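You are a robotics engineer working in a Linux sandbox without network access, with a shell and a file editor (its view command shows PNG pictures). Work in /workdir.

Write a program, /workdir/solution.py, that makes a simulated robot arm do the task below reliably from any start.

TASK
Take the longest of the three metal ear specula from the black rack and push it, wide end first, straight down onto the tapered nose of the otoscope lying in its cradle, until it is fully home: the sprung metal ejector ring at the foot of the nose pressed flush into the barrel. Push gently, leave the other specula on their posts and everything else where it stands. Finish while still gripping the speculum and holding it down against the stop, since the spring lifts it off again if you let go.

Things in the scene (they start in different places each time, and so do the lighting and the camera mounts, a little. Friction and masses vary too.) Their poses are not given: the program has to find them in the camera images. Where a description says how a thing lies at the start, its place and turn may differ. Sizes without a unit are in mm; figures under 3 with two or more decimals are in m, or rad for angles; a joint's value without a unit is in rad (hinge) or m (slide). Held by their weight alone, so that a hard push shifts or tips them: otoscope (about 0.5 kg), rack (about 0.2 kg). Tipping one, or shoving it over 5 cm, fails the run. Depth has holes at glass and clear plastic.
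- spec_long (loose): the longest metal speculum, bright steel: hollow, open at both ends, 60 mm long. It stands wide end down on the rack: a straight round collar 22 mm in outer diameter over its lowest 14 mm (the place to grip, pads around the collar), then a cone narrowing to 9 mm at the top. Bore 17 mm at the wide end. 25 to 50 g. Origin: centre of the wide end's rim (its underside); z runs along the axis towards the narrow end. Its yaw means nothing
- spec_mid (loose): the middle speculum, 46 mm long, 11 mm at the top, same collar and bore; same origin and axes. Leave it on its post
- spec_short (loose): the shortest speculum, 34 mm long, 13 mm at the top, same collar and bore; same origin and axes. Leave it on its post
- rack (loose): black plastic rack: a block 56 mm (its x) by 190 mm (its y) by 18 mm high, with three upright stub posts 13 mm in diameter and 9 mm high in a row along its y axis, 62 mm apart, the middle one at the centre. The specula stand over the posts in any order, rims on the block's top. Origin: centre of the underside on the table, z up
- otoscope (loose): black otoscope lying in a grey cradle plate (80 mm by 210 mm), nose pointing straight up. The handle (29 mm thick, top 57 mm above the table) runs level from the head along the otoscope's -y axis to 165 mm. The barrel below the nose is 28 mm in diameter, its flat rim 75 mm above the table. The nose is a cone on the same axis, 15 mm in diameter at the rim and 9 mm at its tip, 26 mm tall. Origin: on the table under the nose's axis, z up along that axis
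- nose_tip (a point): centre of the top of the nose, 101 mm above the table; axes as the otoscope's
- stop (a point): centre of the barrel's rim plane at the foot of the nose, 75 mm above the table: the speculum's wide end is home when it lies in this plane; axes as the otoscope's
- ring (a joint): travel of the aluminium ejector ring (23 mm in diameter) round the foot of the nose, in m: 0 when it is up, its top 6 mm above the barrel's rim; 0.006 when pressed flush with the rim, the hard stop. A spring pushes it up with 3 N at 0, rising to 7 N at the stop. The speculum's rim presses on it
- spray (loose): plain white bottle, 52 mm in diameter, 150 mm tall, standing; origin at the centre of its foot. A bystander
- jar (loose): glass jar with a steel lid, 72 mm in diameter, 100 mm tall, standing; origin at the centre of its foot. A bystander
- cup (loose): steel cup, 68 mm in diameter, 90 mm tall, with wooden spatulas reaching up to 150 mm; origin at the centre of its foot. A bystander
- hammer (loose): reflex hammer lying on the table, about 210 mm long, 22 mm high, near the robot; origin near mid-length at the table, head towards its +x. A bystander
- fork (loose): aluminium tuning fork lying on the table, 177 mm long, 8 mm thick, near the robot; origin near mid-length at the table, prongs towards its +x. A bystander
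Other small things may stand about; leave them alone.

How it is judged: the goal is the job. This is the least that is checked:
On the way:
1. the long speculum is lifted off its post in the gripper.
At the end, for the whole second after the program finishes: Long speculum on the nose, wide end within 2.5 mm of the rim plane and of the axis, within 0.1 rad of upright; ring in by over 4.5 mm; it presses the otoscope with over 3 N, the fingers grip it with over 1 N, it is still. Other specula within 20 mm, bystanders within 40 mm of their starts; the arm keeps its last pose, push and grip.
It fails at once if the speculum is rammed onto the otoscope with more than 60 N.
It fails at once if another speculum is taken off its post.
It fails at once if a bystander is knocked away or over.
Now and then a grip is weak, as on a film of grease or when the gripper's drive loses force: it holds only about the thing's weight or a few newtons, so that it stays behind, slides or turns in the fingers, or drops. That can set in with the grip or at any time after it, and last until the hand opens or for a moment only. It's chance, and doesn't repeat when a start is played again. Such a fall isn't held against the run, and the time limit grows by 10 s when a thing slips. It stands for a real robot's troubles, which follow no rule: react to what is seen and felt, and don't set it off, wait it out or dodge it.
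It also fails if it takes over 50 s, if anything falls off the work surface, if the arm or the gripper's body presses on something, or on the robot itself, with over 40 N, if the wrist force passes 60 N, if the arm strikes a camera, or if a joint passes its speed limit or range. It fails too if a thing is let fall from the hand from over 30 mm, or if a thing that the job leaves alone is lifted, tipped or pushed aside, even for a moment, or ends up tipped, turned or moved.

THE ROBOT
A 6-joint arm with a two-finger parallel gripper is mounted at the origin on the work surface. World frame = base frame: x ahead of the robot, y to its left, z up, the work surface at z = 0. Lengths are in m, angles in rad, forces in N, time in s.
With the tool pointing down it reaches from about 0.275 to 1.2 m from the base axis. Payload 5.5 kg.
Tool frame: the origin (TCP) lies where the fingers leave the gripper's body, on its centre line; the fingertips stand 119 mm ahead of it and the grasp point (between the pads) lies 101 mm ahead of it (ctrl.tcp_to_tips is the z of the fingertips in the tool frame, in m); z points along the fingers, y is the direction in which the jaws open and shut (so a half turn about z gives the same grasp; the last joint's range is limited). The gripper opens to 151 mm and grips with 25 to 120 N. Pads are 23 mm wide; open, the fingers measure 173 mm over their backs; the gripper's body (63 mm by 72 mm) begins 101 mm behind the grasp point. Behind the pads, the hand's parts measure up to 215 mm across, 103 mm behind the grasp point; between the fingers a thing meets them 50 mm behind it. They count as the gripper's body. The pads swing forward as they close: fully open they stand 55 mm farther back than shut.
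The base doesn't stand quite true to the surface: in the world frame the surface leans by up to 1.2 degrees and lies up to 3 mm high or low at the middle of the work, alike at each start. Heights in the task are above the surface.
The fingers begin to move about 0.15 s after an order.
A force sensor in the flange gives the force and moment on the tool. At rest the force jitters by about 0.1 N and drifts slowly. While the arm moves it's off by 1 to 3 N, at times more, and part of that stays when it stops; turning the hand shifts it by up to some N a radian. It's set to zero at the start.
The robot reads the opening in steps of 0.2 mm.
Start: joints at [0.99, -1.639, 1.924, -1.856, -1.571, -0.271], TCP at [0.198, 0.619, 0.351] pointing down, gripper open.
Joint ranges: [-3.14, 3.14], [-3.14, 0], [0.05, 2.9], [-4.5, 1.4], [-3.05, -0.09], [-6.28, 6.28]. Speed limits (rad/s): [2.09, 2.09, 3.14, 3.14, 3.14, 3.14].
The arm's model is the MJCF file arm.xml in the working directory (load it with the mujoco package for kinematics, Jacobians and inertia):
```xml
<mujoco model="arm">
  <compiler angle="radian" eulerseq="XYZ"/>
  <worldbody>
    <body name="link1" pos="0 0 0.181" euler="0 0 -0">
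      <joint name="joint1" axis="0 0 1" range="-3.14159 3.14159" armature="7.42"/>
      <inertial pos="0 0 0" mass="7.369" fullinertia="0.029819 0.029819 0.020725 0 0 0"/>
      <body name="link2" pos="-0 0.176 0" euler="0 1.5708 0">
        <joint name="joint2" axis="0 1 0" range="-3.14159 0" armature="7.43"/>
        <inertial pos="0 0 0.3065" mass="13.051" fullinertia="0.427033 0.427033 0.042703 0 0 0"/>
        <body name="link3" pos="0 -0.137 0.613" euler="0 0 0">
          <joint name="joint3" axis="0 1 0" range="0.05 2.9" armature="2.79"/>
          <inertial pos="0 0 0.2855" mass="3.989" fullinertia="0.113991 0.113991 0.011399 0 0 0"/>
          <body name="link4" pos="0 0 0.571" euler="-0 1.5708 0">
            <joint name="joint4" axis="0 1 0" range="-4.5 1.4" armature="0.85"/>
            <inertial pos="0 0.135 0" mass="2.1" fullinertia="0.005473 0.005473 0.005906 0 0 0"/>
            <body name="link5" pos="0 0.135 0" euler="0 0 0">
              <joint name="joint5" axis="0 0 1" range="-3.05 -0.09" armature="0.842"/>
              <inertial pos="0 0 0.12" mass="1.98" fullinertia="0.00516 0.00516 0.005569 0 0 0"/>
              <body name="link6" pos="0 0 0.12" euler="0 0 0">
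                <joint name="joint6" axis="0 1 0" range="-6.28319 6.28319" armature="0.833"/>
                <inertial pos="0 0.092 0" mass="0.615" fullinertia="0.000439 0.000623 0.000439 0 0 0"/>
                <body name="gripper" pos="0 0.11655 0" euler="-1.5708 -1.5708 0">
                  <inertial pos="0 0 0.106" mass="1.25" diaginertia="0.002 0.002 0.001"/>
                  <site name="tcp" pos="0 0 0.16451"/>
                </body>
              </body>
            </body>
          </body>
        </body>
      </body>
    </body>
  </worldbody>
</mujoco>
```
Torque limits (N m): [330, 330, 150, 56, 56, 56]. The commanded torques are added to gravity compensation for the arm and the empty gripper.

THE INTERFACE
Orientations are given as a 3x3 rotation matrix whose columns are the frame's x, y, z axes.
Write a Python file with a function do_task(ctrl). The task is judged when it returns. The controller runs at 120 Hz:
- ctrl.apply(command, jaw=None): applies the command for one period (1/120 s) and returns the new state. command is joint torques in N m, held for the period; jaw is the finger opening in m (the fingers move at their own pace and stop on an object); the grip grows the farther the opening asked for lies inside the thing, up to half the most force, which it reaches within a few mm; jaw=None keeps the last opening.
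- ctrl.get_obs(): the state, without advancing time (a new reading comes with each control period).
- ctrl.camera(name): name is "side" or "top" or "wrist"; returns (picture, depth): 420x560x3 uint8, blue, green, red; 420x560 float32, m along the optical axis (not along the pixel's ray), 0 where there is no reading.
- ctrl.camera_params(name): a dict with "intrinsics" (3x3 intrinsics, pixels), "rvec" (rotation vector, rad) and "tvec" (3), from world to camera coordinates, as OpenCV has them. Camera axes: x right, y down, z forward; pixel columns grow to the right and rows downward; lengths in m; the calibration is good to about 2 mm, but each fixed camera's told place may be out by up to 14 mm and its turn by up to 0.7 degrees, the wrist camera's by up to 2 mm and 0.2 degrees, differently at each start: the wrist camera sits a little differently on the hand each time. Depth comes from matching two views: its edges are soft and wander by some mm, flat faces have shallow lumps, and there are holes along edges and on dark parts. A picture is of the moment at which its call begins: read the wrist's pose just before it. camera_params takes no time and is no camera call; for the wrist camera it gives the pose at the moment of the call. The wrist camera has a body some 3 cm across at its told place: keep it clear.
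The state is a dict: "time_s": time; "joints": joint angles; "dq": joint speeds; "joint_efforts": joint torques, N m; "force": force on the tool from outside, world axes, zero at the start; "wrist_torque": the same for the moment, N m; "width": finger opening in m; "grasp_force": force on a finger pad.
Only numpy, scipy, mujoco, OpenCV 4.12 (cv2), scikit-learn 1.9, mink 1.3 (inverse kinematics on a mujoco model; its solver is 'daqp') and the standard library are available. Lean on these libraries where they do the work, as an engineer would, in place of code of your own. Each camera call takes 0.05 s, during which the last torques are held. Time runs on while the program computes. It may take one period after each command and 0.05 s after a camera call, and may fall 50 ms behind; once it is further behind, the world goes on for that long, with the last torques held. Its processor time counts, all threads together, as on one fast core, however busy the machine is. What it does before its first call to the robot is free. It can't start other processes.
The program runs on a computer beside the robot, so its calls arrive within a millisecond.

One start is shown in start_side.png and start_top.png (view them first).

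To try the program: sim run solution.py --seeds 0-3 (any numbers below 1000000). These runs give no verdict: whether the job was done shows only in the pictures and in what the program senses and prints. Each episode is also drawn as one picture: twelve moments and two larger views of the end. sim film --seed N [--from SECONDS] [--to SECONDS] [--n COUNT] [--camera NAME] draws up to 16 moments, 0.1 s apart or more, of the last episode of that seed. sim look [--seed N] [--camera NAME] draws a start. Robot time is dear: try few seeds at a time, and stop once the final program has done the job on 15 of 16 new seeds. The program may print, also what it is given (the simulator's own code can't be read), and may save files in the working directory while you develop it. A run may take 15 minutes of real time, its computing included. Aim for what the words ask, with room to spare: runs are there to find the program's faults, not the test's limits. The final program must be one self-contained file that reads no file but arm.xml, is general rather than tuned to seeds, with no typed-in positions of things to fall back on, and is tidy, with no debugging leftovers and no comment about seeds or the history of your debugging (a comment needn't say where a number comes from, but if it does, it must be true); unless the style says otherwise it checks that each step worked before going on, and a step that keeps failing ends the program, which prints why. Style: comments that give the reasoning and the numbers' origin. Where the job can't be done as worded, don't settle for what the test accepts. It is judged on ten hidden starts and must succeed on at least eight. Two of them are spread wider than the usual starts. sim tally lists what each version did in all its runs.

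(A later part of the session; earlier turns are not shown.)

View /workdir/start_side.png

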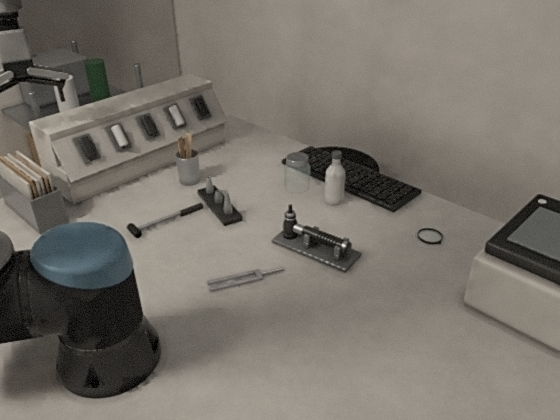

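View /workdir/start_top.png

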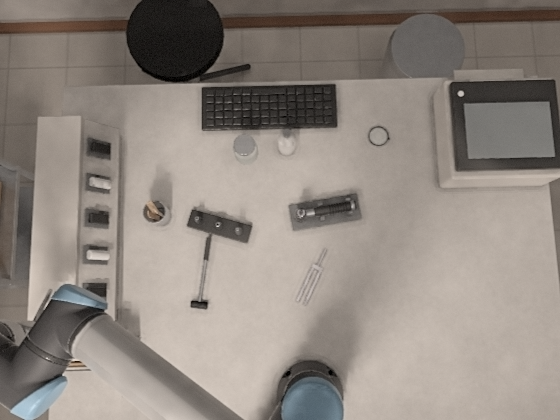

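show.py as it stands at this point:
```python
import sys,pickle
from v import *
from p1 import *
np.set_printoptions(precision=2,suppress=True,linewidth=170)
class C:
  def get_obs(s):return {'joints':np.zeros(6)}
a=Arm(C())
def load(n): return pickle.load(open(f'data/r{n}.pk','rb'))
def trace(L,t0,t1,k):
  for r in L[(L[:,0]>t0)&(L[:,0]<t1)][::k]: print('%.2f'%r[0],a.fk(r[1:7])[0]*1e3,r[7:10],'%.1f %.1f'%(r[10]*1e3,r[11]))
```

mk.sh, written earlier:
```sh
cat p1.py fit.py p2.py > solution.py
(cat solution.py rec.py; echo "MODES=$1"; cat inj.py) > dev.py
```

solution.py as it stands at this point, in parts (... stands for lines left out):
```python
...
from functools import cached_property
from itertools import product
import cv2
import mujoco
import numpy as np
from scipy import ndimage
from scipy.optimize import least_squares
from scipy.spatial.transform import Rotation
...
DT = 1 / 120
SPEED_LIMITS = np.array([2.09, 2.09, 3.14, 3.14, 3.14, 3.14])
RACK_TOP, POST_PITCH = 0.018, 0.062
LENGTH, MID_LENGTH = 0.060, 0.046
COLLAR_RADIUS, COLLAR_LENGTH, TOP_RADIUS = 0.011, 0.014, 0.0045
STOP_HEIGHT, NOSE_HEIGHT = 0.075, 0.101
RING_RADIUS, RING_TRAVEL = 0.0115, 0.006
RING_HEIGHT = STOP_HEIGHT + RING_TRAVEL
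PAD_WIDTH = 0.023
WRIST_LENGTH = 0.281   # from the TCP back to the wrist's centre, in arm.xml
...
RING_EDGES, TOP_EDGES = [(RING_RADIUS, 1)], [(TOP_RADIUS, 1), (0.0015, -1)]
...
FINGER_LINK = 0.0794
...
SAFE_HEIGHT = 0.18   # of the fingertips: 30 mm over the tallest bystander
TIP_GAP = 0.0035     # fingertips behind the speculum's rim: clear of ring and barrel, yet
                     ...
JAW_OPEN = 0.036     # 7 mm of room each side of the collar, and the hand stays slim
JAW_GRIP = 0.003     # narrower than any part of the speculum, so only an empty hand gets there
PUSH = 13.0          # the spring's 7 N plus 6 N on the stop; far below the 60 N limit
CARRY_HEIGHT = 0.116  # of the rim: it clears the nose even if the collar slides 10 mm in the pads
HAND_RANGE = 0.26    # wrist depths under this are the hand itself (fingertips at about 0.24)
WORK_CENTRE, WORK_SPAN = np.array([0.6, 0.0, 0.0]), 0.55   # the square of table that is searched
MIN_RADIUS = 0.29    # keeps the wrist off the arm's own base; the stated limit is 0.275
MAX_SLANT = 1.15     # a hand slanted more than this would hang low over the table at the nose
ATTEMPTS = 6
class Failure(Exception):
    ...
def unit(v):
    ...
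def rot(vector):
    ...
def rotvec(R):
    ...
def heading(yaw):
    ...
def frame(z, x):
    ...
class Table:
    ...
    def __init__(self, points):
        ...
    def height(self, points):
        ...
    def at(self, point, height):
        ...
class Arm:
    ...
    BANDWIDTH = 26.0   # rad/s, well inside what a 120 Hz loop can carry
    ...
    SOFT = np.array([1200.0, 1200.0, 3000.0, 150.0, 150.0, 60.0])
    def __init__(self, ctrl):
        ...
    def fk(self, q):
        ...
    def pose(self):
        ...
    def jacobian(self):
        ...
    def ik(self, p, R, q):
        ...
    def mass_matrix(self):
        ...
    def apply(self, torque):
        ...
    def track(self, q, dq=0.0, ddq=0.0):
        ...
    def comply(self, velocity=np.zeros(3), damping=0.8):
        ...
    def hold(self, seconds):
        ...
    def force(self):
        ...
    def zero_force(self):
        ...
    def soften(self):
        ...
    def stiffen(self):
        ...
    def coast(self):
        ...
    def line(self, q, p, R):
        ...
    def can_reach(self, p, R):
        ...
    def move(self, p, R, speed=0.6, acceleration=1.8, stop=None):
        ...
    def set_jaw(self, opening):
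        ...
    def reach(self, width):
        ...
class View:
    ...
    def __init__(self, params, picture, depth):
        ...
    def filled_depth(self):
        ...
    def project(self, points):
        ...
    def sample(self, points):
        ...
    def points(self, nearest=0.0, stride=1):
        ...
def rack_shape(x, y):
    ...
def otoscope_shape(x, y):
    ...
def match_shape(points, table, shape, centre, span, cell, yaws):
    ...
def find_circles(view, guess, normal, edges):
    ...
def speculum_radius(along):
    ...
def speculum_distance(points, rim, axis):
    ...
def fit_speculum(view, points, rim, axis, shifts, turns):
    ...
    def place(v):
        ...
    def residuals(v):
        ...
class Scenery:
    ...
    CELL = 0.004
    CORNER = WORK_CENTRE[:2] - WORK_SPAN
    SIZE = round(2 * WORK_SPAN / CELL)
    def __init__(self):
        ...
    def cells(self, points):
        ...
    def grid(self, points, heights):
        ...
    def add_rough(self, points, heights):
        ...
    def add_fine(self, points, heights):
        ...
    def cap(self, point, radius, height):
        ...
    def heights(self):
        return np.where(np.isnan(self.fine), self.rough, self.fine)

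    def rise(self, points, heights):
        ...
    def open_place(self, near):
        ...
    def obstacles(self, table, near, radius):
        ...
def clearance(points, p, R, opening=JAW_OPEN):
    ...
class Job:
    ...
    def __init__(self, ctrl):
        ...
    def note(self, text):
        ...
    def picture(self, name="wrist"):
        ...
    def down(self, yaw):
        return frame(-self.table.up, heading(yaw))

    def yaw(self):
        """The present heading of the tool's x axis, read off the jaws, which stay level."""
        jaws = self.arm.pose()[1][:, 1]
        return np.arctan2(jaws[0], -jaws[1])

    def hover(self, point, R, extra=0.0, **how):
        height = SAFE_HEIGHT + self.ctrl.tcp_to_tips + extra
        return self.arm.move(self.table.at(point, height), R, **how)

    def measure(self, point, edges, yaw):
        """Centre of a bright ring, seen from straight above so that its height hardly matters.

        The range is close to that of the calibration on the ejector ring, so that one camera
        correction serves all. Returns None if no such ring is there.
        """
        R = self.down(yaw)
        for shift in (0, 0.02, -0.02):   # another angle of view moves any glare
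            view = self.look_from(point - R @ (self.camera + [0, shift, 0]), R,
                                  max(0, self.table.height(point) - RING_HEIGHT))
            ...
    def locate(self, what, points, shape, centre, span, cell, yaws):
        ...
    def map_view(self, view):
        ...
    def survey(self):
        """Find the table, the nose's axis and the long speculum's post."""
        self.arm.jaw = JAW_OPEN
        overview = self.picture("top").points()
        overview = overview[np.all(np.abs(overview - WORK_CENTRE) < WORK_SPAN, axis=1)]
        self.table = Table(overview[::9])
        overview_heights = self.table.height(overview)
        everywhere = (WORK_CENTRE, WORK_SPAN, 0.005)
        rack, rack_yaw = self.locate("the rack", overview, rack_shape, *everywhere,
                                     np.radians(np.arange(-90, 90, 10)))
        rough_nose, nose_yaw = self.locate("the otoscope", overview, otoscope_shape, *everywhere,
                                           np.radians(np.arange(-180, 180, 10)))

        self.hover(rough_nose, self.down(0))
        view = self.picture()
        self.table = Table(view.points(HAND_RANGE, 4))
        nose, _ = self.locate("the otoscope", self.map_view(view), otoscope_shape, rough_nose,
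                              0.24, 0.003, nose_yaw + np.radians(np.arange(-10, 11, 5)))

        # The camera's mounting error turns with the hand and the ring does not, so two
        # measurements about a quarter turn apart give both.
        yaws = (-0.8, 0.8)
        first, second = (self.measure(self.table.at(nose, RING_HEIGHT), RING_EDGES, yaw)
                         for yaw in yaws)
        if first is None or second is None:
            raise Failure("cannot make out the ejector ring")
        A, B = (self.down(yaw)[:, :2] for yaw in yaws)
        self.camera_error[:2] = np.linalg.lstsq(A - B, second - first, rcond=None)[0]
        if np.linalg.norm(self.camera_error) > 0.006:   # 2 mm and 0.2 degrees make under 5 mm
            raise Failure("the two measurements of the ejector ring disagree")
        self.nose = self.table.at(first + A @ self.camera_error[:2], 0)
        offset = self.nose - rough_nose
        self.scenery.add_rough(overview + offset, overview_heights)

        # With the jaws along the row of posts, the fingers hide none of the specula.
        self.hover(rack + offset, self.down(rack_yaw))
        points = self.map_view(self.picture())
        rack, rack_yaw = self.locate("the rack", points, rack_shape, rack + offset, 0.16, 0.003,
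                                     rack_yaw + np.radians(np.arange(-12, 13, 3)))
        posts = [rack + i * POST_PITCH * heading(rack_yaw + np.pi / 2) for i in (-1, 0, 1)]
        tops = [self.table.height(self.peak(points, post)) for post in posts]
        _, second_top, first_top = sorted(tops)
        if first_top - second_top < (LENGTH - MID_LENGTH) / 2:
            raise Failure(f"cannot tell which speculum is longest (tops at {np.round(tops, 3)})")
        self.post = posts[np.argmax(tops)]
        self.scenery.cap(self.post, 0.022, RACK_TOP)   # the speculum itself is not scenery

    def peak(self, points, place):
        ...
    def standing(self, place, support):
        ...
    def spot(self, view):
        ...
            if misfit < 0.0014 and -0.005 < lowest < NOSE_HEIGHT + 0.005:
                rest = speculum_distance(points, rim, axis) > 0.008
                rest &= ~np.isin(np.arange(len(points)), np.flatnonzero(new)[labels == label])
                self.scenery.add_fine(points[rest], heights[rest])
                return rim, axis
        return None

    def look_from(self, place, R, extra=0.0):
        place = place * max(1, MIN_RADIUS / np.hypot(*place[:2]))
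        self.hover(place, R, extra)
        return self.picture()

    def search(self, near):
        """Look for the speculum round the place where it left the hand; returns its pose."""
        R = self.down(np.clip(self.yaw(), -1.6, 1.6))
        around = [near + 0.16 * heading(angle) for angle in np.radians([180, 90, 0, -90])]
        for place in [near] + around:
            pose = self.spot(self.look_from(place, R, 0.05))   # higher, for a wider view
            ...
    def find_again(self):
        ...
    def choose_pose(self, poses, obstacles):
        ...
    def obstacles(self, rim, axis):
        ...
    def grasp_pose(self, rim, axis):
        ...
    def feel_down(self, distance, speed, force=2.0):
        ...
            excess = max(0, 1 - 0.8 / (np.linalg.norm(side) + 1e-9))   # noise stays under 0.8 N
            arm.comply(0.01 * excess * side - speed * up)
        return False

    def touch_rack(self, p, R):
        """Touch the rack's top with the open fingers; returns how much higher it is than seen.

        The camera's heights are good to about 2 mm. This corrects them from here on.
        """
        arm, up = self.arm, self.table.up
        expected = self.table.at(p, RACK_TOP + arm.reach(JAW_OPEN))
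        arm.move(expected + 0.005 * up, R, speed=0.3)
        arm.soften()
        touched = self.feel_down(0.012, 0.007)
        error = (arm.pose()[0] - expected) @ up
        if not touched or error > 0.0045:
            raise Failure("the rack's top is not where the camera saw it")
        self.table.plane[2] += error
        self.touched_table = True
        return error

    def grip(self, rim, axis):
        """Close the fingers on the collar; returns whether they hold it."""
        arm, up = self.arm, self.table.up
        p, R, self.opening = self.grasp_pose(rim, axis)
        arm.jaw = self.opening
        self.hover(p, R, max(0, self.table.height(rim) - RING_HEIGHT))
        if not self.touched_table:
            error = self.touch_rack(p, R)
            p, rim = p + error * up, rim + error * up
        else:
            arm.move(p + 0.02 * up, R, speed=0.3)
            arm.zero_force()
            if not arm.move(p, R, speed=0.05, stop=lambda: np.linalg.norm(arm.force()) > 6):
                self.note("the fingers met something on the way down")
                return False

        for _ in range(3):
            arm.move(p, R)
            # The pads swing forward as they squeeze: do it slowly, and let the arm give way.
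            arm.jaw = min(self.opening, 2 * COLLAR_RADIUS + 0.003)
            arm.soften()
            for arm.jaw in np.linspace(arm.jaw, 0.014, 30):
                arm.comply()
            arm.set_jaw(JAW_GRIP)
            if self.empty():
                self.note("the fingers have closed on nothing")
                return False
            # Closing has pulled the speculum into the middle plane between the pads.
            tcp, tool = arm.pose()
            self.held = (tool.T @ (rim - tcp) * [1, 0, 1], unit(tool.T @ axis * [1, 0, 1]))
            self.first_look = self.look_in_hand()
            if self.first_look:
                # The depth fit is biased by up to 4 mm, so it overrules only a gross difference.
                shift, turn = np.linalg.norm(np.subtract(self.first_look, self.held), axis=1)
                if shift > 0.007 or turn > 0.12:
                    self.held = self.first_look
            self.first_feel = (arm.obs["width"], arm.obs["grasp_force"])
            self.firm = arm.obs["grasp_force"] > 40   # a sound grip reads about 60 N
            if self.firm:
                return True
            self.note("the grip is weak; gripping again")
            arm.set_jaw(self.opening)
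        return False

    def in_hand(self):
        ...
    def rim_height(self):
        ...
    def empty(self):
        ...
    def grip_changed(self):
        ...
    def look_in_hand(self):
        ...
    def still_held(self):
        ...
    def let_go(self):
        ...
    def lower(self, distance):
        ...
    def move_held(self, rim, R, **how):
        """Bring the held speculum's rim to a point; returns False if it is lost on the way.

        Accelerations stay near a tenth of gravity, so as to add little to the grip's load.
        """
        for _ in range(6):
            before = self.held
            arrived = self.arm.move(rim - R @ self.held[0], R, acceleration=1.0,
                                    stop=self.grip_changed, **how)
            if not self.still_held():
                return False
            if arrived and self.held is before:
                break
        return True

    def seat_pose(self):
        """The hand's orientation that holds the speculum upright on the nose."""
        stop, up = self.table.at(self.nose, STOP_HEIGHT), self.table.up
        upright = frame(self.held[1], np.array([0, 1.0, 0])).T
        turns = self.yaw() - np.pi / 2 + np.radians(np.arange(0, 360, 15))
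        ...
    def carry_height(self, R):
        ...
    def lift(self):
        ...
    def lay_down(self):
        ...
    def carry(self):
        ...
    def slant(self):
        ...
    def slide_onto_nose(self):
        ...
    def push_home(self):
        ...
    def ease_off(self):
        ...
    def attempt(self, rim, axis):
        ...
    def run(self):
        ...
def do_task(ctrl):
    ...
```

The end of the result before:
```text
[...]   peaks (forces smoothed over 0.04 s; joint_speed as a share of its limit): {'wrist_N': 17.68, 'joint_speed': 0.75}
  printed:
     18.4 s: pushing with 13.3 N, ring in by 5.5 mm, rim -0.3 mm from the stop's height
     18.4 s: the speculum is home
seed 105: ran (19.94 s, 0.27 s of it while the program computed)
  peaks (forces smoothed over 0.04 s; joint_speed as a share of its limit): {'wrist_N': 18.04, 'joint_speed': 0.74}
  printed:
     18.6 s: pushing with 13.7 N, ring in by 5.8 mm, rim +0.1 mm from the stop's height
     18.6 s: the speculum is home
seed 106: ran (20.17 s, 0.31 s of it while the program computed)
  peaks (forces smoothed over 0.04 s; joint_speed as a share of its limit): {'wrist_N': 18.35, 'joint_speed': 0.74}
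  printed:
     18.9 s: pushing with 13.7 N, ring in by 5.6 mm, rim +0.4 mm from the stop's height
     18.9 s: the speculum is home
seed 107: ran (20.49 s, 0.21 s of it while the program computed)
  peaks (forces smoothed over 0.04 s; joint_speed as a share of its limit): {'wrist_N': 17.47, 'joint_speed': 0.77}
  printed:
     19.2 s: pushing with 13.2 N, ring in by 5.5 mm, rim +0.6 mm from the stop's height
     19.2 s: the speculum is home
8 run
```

```bash
cd /workdir; cat solution.py rec.py > dev.py; sim run dev.py --seeds 102 | tee o.txt; n=$(grep -o 'r[0-9]*\.pk' o.txt | cut -c2-5); python -c "
from show import *
L,S=load('$n');trace(L,8.0,10.2,5);print(a.fk(L[-1,1:7]))
for s in S[1:6]:print(Table(View(*s[1:4]).points(.26,4)).plane*1e3)
cv2.imwrite('m.png',np.vstack([np.hstack([s[2] for s in S[:3]]),np.hstack([s[2] for s in S[3:6]])]))
"
```

View /workdir/m.png

```text
seed 102: ran (11.25 s, 0.08 s of it while the program computed)
  peaks (forces smoothed over 0.04 s; joint_speed as a share of its limit): {'wrist_N': 8.49, 'joint_speed': 0.75}
  printed:
      9.9 s: giving up: the rack's top is not where the camera saw it
    saved /workdir/data/r0193.pk
seed 102 drawn, picture: /workdir/pics/film_41_102.png
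1 run
8.01 [387.97 227.9  292.84] [-0.62  0.57  0.02] 36.0 0.0
8.05 [393.93 225.65 292.87] [-0.2   0.93 -2.28] 36.0 0.0
8.09 [400.72 223.08 292.9 ] [-1.35  0.11 -2.  ] 36.0 0.0
8.13 [408.11 220.28 292.92] [ 0.96 -0.05  0.63] 36.0 0.0
8.18 [415.84 217.37 292.93] [0.5  0.03 0.17] 36.0 0.0
8.22 [423.6  214.45 292.96] [ 1.49  1.3  -0.92] 36.0 0.0
8.26 [431.09 211.62 293.  ] [2.92 0.66 0.06] 36.0 0.0
8.30 [438.01 209.03 293.05] [2.52 1.06 0.5 ] 36.0 0.0
8.34 [444.12 206.73 293.08] [ 2.24 -0.06  0.28] 36.0 0.0
8.38 [449.19 204.81 293.1 ] [2.86 0.26 0.31] 36.0 0.0
8.43 [453.12 203.32 293.1 ] [2.34 0.37 0.13] 36.0 0.0
8.47 [455.87 202.28 293.1 ] [ 2.25 -0.2  -0.39] 36.0 0.0
8.51 [457.52 201.64 293.09] [ 1.63 -0.37  0.  ] 36.0 0.0
8.55 [458.25 201.37 293.09] [ 1.59 -0.2  -0.44] 36.0 0.0
8.59 [458.4  201.32 293.11] [ 1.12 -0.15 -0.11] 36.0 0.0
8.63 [458.44 201.3  293.12] [ 0.95 -0.05  0.73] 36.0 0.0
8.68 [458.48 201.3  292.75] [0.66 0.25 0.84] 36.0 0.0
8.72 [458.48 201.32 291.44] [1.23 0.29 1.53] 36.0 0.0
8.76 [458.46 201.33 288.84] [1.09 0.08 1.94] 36.0 0.0
8.80 [458.46 201.33 284.76] [ 1.88 -0.47  1.69] 36.0 0.0
8.84 [458.48 201.35 279.1 ] [ 1.66 -0.09  1.71] 36.0 0.0
8.88 [458.5  201.37 271.85] [1.18 0.78 2.44] 36.0 0.0
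8.93 [458.52 201.4  263.11] [ 1.43 -0.03  2.91] 36.0 0.0
8.97 [458.56 201.43 253.06] [0.93 0.56 2.46] 36.0 0.0
9.01 [458.59 201.48 241.94] [ 1.01 -1.09  1.46] 36.0 0.0
9.05 [458.65 201.51 230.04] [1.51 0.28 1.03] 36.0 0.0
9.09 [458.74 201.56 217.69] [ 2.63 -0.3   1.02] 36.0 0.0
9.13 [458.82 201.6  205.24] [ 1.46 -0.99  1.15] 36.0 0.0
9.18 [458.88 201.63 193.01] [ 1.95 -0.59  0.38] 36.0 0.0
9.22 [458.96 201.67 181.34] [ 0.04 -1.83 -1.84] 36.0 0.0
9.26 [459.01 201.7  170.53] [-0.45 -0.5  -1.41] 36.0 0.0
9.30 [459.08 201.73 160.91] [0.57 0.29 0.28] 36.0 0.0
9.34 [459.14 201.76 152.69] [ 1.03  0.81 -0.07] 36.0 0.0
9.38 [459.17 201.78 145.98] [ 1.62  0.61 -1.99] 36.0 0.0
9.43 [459.19 201.8  140.87] [ 1.97  0.46 -1.42] 36.0 0.0
9.47 [459.23 201.82 137.34] [ 1.22  0.22 -1.21] 36.0 0.0
9.51 [459.25 201.84 135.24] [ 1.54 -0.61 -0.86] 36.0 0.0
9.55 [459.28 201.84 134.32] [ 1.25  0.15 -0.36] 36.0 0.0
9.59 [459.28 201.83 134.11] [1.15 0.29 0.3 ] 36.0 0.0
9.63 [459.27 201.83 134.1 ] [1.27 0.23 0.35] 36.0 0.0
9.68 [459.22 201.85 134.04] [1.52 0.1  0.02] 36.0 0.0
9.72 [459.2  201.85 134.  ] [1.18 0.57 0.32] 36.0 0.0
9.76 [459.16 201.84 133.98] [1.34 0.01 0.27] 36.0 0.0
9.80 [459.16 201.83 133.98] [1.34 0.42 0.32] 36.0 0.0
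9.84 [459.18 201.82 134.  ] [1.17 0.24 0.29] 36.0 0.0
9.88 [459.16 201.8  133.94] [1.12 0.27 0.61] 36.0 0.0
9.93 [459.05 201.78 133.7 ] [ 1.01 -0.01 -0.23] 36.0 0.0
(array([0.46, 0.2 , 0.13]), array([[ 0.26, -0.97,  0.  ],
       [-0.97, -0.26,  0.  ],
       [-0.  , -0.01, -1.  ]]))
[ 4.99  3.13 -8.51]
[ 4.05  3.59 -7.92]
[ 6.12  3.6  -8.98]
[ 4.71  3.23 -7.87]
[ 4.81  3.33 -7.9 ]
```

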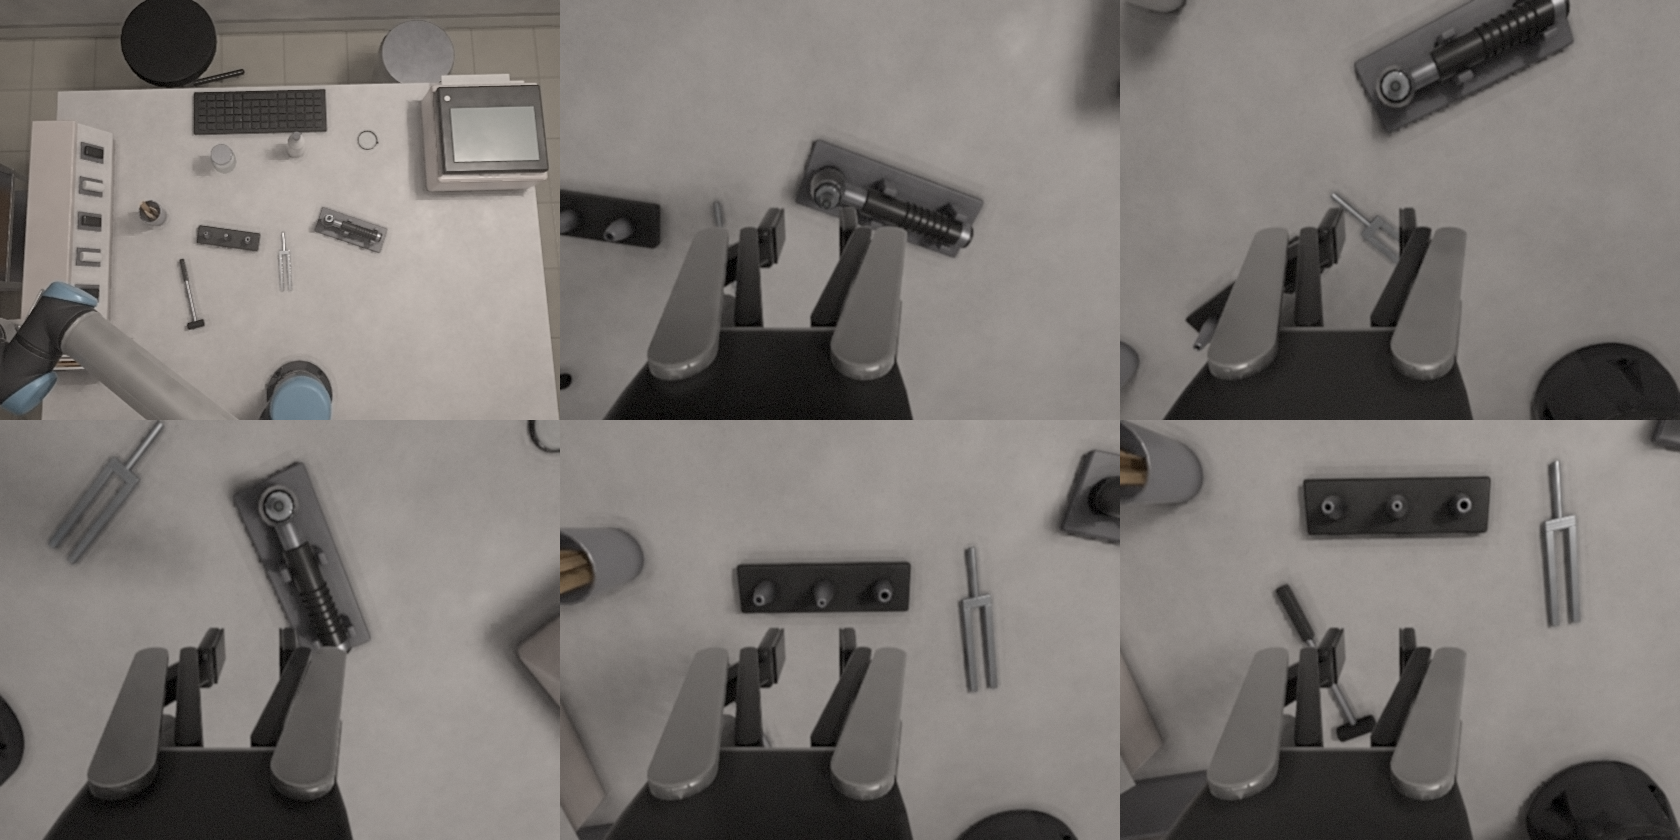

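```bash
cd /workdir; python - <<'E'
s=open('p2.py').read()
def rep(a,b):
    global s
    assert s.count(a)==1,(a,s.count(a)); s=s.replace(a,b)
rep("The camera's heights are good to about 2 mm. This corrects them from here on.","The camera's heights can be some 5 mm out, more than TIP_GAP allows. This corrects the\n        table and the camera alike from here on.")
rep("expected + 0.005 * up, R, speed=0.3","expected + 0.011 * up, R, speed=0.3")
rep("self.feel_down(0.012, 0.007)","self.feel_down(0.022, 0.009)")
rep("error > 0.0045","error > 0.0105")
rep("        self.table.plane[2] += error\n","        self.table.plane[2] += error\n        self.camera_error[2] -= error   # the tool's z points down\n")
rep('''        return np.where(np.isnan(self.fine), self.rough, self.fine)
''','''        """The fine map with its small holes filled, and the rough one where it does not reach."""
        distance, nearest = ndimage.distance_transform_edt(np.isnan(self.fine), return_indices=True)
        return np.where(distance <= 2, self.fine[tuple(nearest)], self.rough)
''')
rep('''            for arm.jaw in np.linspace(arm.jaw, 0.014, 30):
''','''            for opening in np.linspace(arm.jaw, 0.014, 30):
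                arm.jaw = opening
''')
rep('''        self.hover(rough_nose, self.down(0))
''','''        # With the jaws along the handle, the fingers hide little of the otoscope.
        self.hover(rough_nose, self.down((nose_yaw + np.pi / 2) % np.pi - np.pi / 2))
''')
rep('''            before = self.held
            arrived = self.arm.move(rim - R @ self.held[0], R, acceleration=1.0,
                                    stop=self.grip_changed, **how)
            if not self.still_held():
                return False
            if arrived and self.held is before:
                break
        return True
''','''            arrived = self.arm.move(rim - R @ self.held[0], R, acceleration=1.0,
                                    stop=self.grip_changed, **how)
            held, height = self.held, self.rim_height()
            if not self.still_held():
                return False
            if arrived and self.held is held:
                return True
            sunk = height - self.rim_height()
            if sunk > 0.002:   # regain the height before going on sideways
                p, now = self.arm.pose()
                self.arm.move(p + sunk * self.table.up, now, acceleration=1.0)
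        raise Failure("the speculum keeps slipping in the fingers")
''')
rep("for _ in range(6):\n            arrived","for _ in range(10):\n            arrived")
rep('''    def look_from(self, place, R, extra=0.0):
        place = place * max(1, MIN_RADIUS / np.hypot(*place[:2]))
        self.hover(place, R, extra)
        return self.picture()

''','')
rep('''    def hover(self, point, R, extra=0.0, **how):
        height = SAFE_HEIGHT + self.ctrl.tcp_to_tips + extra
        return self.arm.move(self.table.at(point, height), R, **how)
''','''    def hover(self, point, R, extra=0.0, **how):
        """Bring the TCP over a point, with the fingertips above everything in the work area."""
        height = SAFE_HEIGHT + self.ctrl.tcp_to_tips + extra
        self.arm.move(self.table.at(point, height), R, **how)

    def look_from(self, place, R, extra=0.0):
        self.hover(place * max(1, MIN_RADIUS / np.hypot(*place[:2])), R, extra)
        return self.picture()
''')
open('p2.py','w').write(s)
E
sh mk.sh "[]"; awk 'length>100{print FILENAME": "FNR}' solution.py; sim run solution.py --seeds 102 | grep -v drawn;  sim run solution.py --seeds 200-207 | grep -v -e drawn -e printed
```

```text
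seed 102: ran (19.86 s, 0.19 s of it while the program computed)
  peaks (forces smoothed over 0.04 s; joint_speed as a share of its limit): {'wrist_N': 17.6, 'joint_speed': 0.75}
  printed:
     18.6 s: pushing with 13.5 N, ring in by 5.7 mm, rim -0.4 mm from the stop's height
     18.6 s: the speculum is home
1 run
seed 200: ran (20.17 s, 0.15 s of it while the program computed)
  peaks (forces smoothed over 0.04 s; joint_speed as a share of its limit): {'wrist_N': 18.9, 'joint_speed': 0.74}
     18.9 s: pushing with 12.9 N, ring in by 5.7 mm, rim +0.3 mm from the stop's height
     18.9 s: the speculum is home
seed 201: ran (21.02 s, 0.25 s of it while the program computed)
  peaks (forces smoothed over 0.04 s; joint_speed as a share of its limit): {'wrist_N': 17.27, 'joint_speed': 0.75}
     19.7 s: pushing with 13.6 N, ring in by 5.6 mm, rim -0.7 mm from the stop's height
     19.7 s: the speculum is home
seed 202: ran (20.79 s, 0.24 s of it while the program computed)
  peaks (forces smoothed over 0.04 s; joint_speed as a share of its limit): {'wrist_N': 19.19, 'joint_speed': 0.75}
     19.5 s: pushing with 13.0 N, ring in by 5.6 mm, rim -0.4 mm from the stop's height
     19.5 s: the speculum is home
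seed 203: ran (20.16 s, 0.2 s of it while the program computed)
  peaks (forces smoothed over 0.04 s; joint_speed as a share of its limit): {'wrist_N': 17.31, 'joint_speed': 0.75}
     18.9 s: pushing with 13.7 N, ring in by 5.7 mm, rim +0.3 mm from the stop's height
     18.9 s: the speculum is home
seed 204: ran (19.97 s, 0.25 s of it while the program computed)
  peaks (forces smoothed over 0.04 s; joint_speed as a share of its limit): {'wrist_N': 17.21, 'joint_speed': 0.75}
     18.7 s: pushing with 13.4 N, ring in by 5.7 mm, rim -0.1 mm from the stop's height
     18.7 s: the speculum is home
seed 205: ran (19.61 s, 0.15 s of it while the program computed)
  peaks (forces smoothed over 0.04 s; joint_speed as a share of its limit): {'wrist_N': 18.95, 'joint_speed': 0.74}
     18.3 s: pushing with 12.6 N, ring in by 5.7 mm, rim -0.3 mm from the stop's height
     18.3 s: the speculum is home
seed 206: ran (21.52 s, 0.26 s of it while the program computed)
  peaks (forces smoothed over 0.04 s; joint_speed as a share of its limit): {'wrist_N': 17.24, 'joint_speed': 0.75}
     20.2 s: pushing with 13.5 N, ring in by 5.8 mm, rim -0.2 mm from the stop's height
     20.2 s: the speculum is home
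seed 207: ran (28.93 s, 0.25 s of it while the program computed)
  peaks (forces smoothed over 0.04 s; joint_speed as a share of its limit): {'wrist_N': 17.33, 'joint_speed': 0.76}
     16.4 s: the grip has changed
     16.4 s: the speculum has slipped by 3 mm and 0.13 rad
     21.1 s: looking for the speculum to grip it afresh
     27.6 s: pushing with 13.8 N, ring in by 5.7 mm, rim -0.1 mm from the stop's height
     27.6 s: the speculum is home
8 run
```

```bash
cd /workdir; sim run solution.py --seeds 208-215 | grep -v -e drawn -e printed; sim film --seed 207 --from 25.3 --to 28.9 --n 6 --camera wrist
```

```text
seed 208: ran (20.71 s, 0.15 s of it while the program computed)
  peaks (forces smoothed over 0.04 s; joint_speed as a share of its limit): {'wrist_N': 18.29, 'joint_speed': 0.74}
     19.4 s: pushing with 12.8 N, ring in by 5.4 mm, rim -0.6 mm from the stop's height
     19.4 s: the speculum is home
seed 209: ran (27.07 s, 0.31 s of it while the program computed)
  peaks (forces smoothed over 0.04 s; joint_speed as a share of its limit): {'wrist_N': 17.89, 'joint_speed': 0.75}
     13.0 s: the grip has changed
     14.9 s: looking for the speculum to grip it afresh
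     25.8 s: pushing with 13.2 N, ring in by 5.6 mm, rim -0.1 mm from the stop's height
     25.8 s: the speculum is home
seed 210: ran (20.83 s, 0.15 s of it while the program computed)
  peaks (forces smoothed over 0.04 s; joint_speed as a share of its limit): {'wrist_N': 18.97, 'joint_speed': 0.75}
     19.5 s: pushing with 13.4 N, ring in by 5.7 mm, rim +0.1 mm from the stop's height
     19.5 s: the speculum is home
seed 211: ran (19.12 s, 0.21 s of it while the program computed)
  peaks (forces smoothed over 0.04 s; joint_speed as a share of its limit): {'wrist_N': 18.03, 'joint_speed': 0.74}
     17.8 s: pushing with 13.3 N, ring in by 5.5 mm, rim -0.1 mm from the stop's height
     17.8 s: the speculum is home
seed 212: ran (20.79 s, 0.23 s of it while the program computed)
  peaks (forces smoothed over 0.04 s; joint_speed as a share of its limit): {'wrist_N': 19.07, 'joint_speed': 0.74}
     19.5 s: pushing with 13.1 N, ring in by 5.8 mm, rim +0.8 mm from the stop's height
     19.5 s: the speculum is home
seed 213: ran (20.01 s, 0.2 s of it while the program computed)
  peaks (forces smoothed over 0.04 s; joint_speed as a share of its limit): {'wrist_N': 18.16, 'joint_speed': 0.75}
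     18.7 s: pushing with 13.4 N, ring in by 5.6 mm, rim +0.0 mm from the stop's height
     18.7 s: the speculum is home
seed 214: ran (26.17 s, 0.33 s of it while the program computed)
  peaks (forces smoothed over 0.04 s; joint_speed as a share of its limit): {'wrist_N': 17.03, 'joint_speed': 0.75}
     13.5 s: the grip has changed
     18.3 s: looking for the speculum to grip it afresh
     24.9 s: pushing with 13.6 N, ring in by 5.7 mm, rim -0.1 mm from the stop's height
     24.9 s: the speculum is home
seed 215: ran (20.47 s, 0.17 s of it while the program computed)
  peaks (forces smoothed over 0.04 s; joint_speed as a share of its limit): {'wrist_N': 17.8, 'joint_speed': 0.75}
     19.2 s: pushing with 13.0 N, ring in by 5.7 mm, rim +0.4 mm from the stop's height
     19.2 s: the speculum is home
8 run
picture: /workdir/pics/part_1_207.png
```

View /workdir/pics/part_1_207.png

```bash
cd /workdir; sim tally | tail -15; sed -n 1,55p solution.py; grep -n "print(\|seed\|DBG" solution.py; python - <<'E'
import cv2,glob,numpy as np
I=[]
for s in range(200,216):
    f=sorted(glob.glob(f'pics/film_*_{s}.png'))[-1];im=cv2.imread(f);I.append(np.hstack([im[800:1000,190:350],cv2.resize(im[740:1040,700:1100],(266,200))]))
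cv2.imwrite('m.png',np.vstack([np.hstack(I[i:i+4]) for i in range(0,16,4)]))
E
```

View /workdir/m.png

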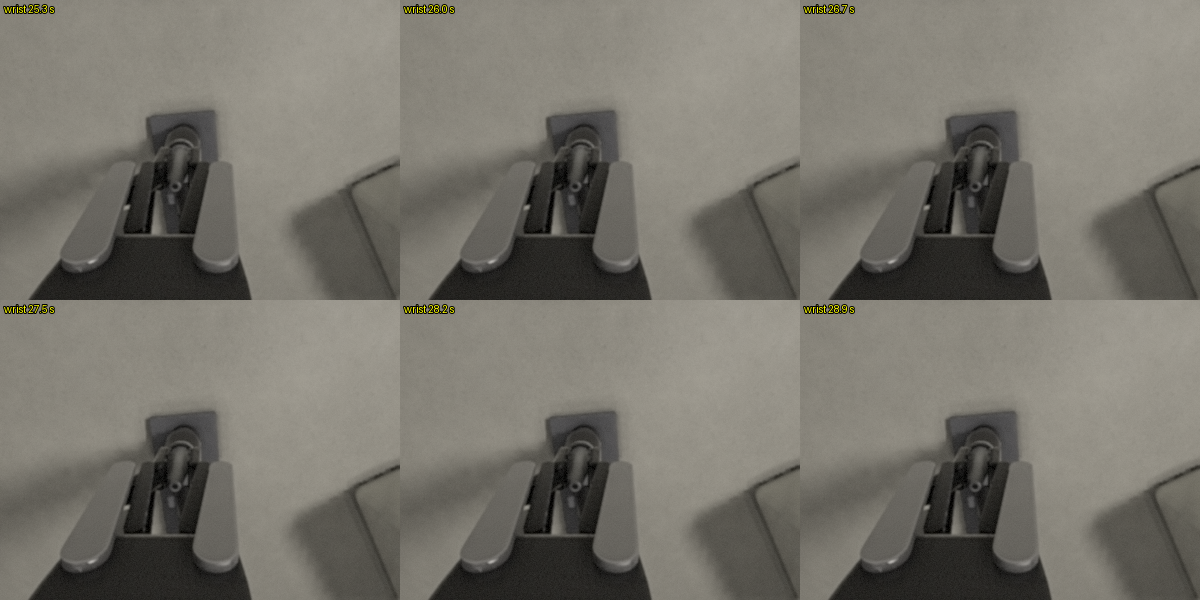

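```text
versions 1-8: 23 runs
version 9, dev.py: 1 runs, on seeds 15; peak wrist force 5 N, highest fall 76 mm, largest shift of a thing to be left alone 0 mm
version 10, dev.py: 1 runs, on seeds 12; peak wrist force 4 N, highest fall 81 mm, largest shift of a thing to be left alone 0 mm
version 11, dev.py: 1 runs, on seeds 15; peak wrist force 5 N, highest fall 76 mm, largest shift of a thing to be left alone 0 mm
version 12, dev.py: 1 runs, on seeds 12; peak wrist force 9 N, highest fall 76 mm, largest shift of a thing to be left alone 0 mm
version 13, dev.py: 1 runs, on seeds 14; peak wrist force 19 N, highest fall 0 mm, largest shift of a thing to be left alone 0 mm
version 14, dev.py: 1 runs, on seeds 16; peak wrist force 18 N, highest fall 78 mm, largest shift of a thing to be left alone 0 mm
version 15, dev.py: 1 runs, on seeds 15; peak wrist force 18 N, highest fall 76 mm, largest shift of a thing to be left alone 0 mm
version 16, dev.py: 1 runs, on seeds 12; peak wrist force 19 N, highest fall 68 mm, largest shift of a thing to be left alone 0 mm
version 17, dev.py: 1 runs, on seeds 17; peak wrist force 18 N, highest fall 0 mm, largest shift of a thing to be left alone 0 mm
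version 18, solution.py: 8 runs, on seeds 100-107; peak wrist force 18 N, highest fall 0 mm, largest shift of a thing to be left alone 0 mm
version 19, dev.py: 1 runs, on seeds 102; peak wrist force 8 N, highest fall 0 mm, largest shift of a thing to be left alone 0 mm
version 20, solution.py as it stands: 17 runs, on seeds 102,200-215; peak wrist force 19 N, highest fall 0 mm, largest shift of a thing to be left alone 0 mm
"""Seat the longest ear speculum on the otoscope's nose and hold it against the stop.

The top camera finds the rack and the otoscope roughly. The wrist camera then measures the
ejector ring and the speculum's top from straight above, and the arm does the rest by feel.
A speculum that shifts in the fingers is set loosely on the nose and gripped afresh; one that
stays behind or falls is looked for and picked up again, standing or lying.
Lengths are in m, angles in rad, forces in N.
"""
from functools import cached_property
from itertools import product

import cv2
import mujoco
import numpy as np
from scipy import ndimage
from scipy.optimize import least_squares
from scipy.spatial.transform import Rotation

cv2.setNumThreads(1)

# From the task description.
DT = 1 / 120
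SPEED_LIMITS = np.array([2.09, 2.09, 3.14, 3.14, 3.14, 3.14])
RACK_TOP, POST_PITCH = 0.018, 0.062
LENGTH, MID_LENGTH = 0.060, 0.046
COLLAR_RADIUS, COLLAR_LENGTH, TOP_RADIUS = 0.011, 0.014, 0.0045
STOP_HEIGHT, NOSE_HEIGHT = 0.075, 0.101
RING_RADIUS, RING_TRAVEL = 0.0115, 0.006
RING_HEIGHT = STOP_HEIGHT + RING_TRAVEL
PAD_WIDTH = 0.023
WRIST_LENGTH = 0.281   # from the TCP back to the wrist's centre, in arm.xml
# The speculum's top is a bright ring round a dark hole, whose radius is read from pictures.
RING_EDGES, TOP_EDGES = [(RING_RADIUS, 1)], [(TOP_RADIUS, 1), (0.0015, -1)]
# A swinging link of this length draws the pads back by the stated 55 mm at 151 mm opening.
FINGER_LINK = 0.0794

# Choices.
SAFE_HEIGHT = 0.18   # of the fingertips: 30 mm over the tallest bystander
TIP_GAP = 0.0035     # fingertips behind the speculum's rim: clear of ring and barrel, yet
                     # the pads cover 10 mm of the 14 mm collar
JAW_OPEN = 0.036     # 7 mm of room each side of the collar, and the hand stays slim
JAW_GRIP = 0.003     # narrower than any part of the speculum, so only an empty hand gets there
PUSH = 13.0          # the spring's 7 N plus 6 N on the stop; far below the 60 N limit
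CARRY_HEIGHT = 0.116  # of the rim: it clears the nose even if the collar slides 10 mm in the pads
HAND_RANGE = 0.26    # wrist depths under this are the hand itself (fingertips at about 0.24)
WORK_CENTRE, WORK_SPAN = np.array([0.6, 0.0, 0.0]), 0.55   # the square of table that is searched
MIN_RADIUS = 0.29    # keeps the wrist off the arm's own base; the stated limit is 0.275
MAX_SLANT = 1.15     # a hand slanted more than this would hang low over the table at the nose
ATTEMPTS = 6


class Failure(Exception):
    """A step did not work; the message says why."""


539:        print(f"{self.arm.obs['time_s']:5.1f} s: {text}")
```

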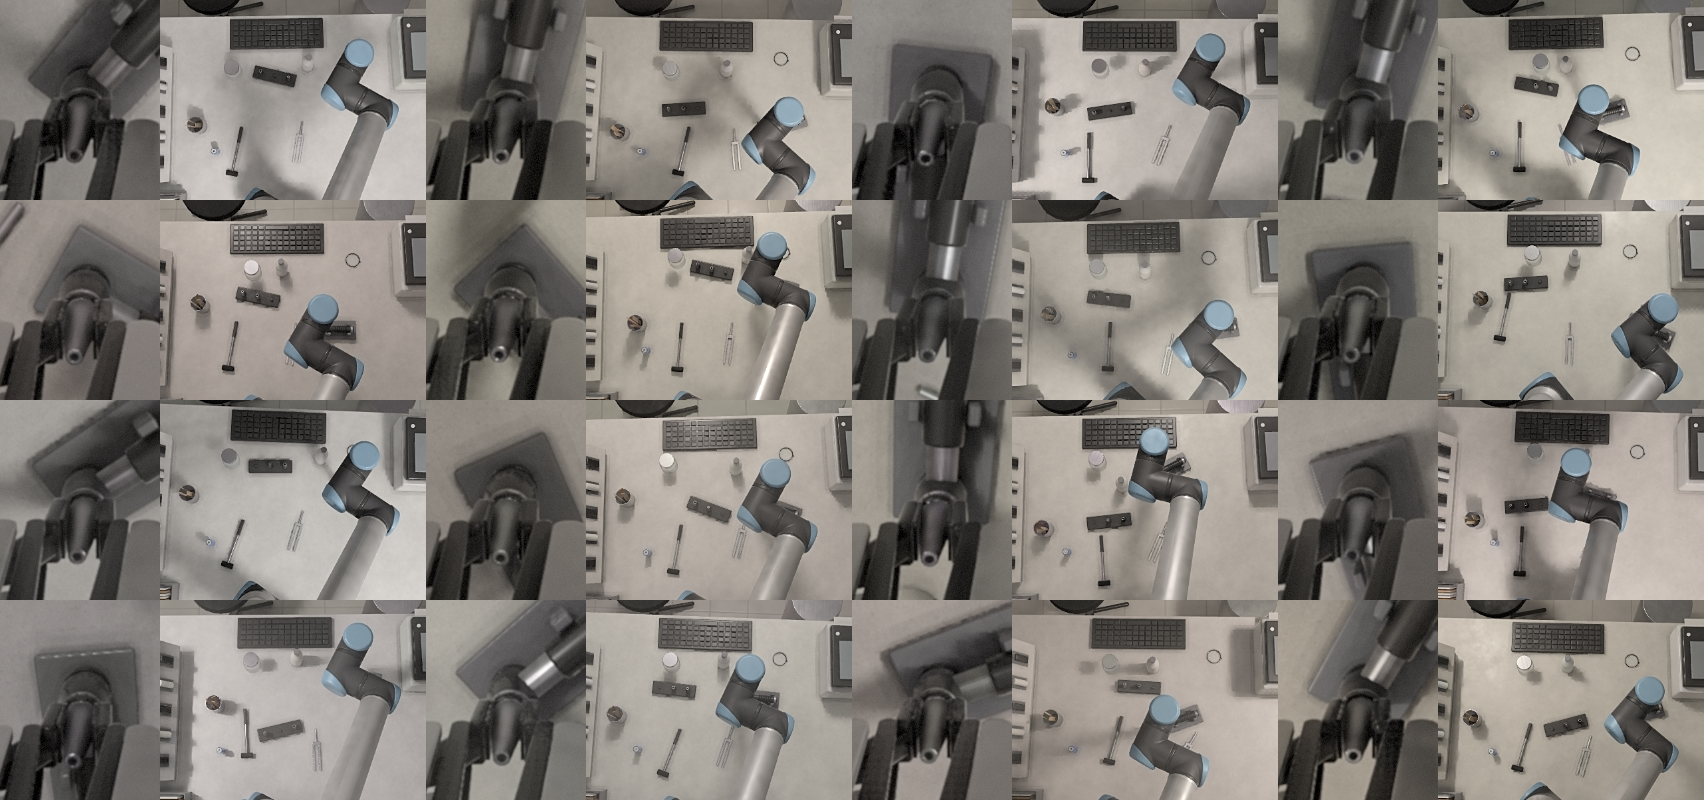

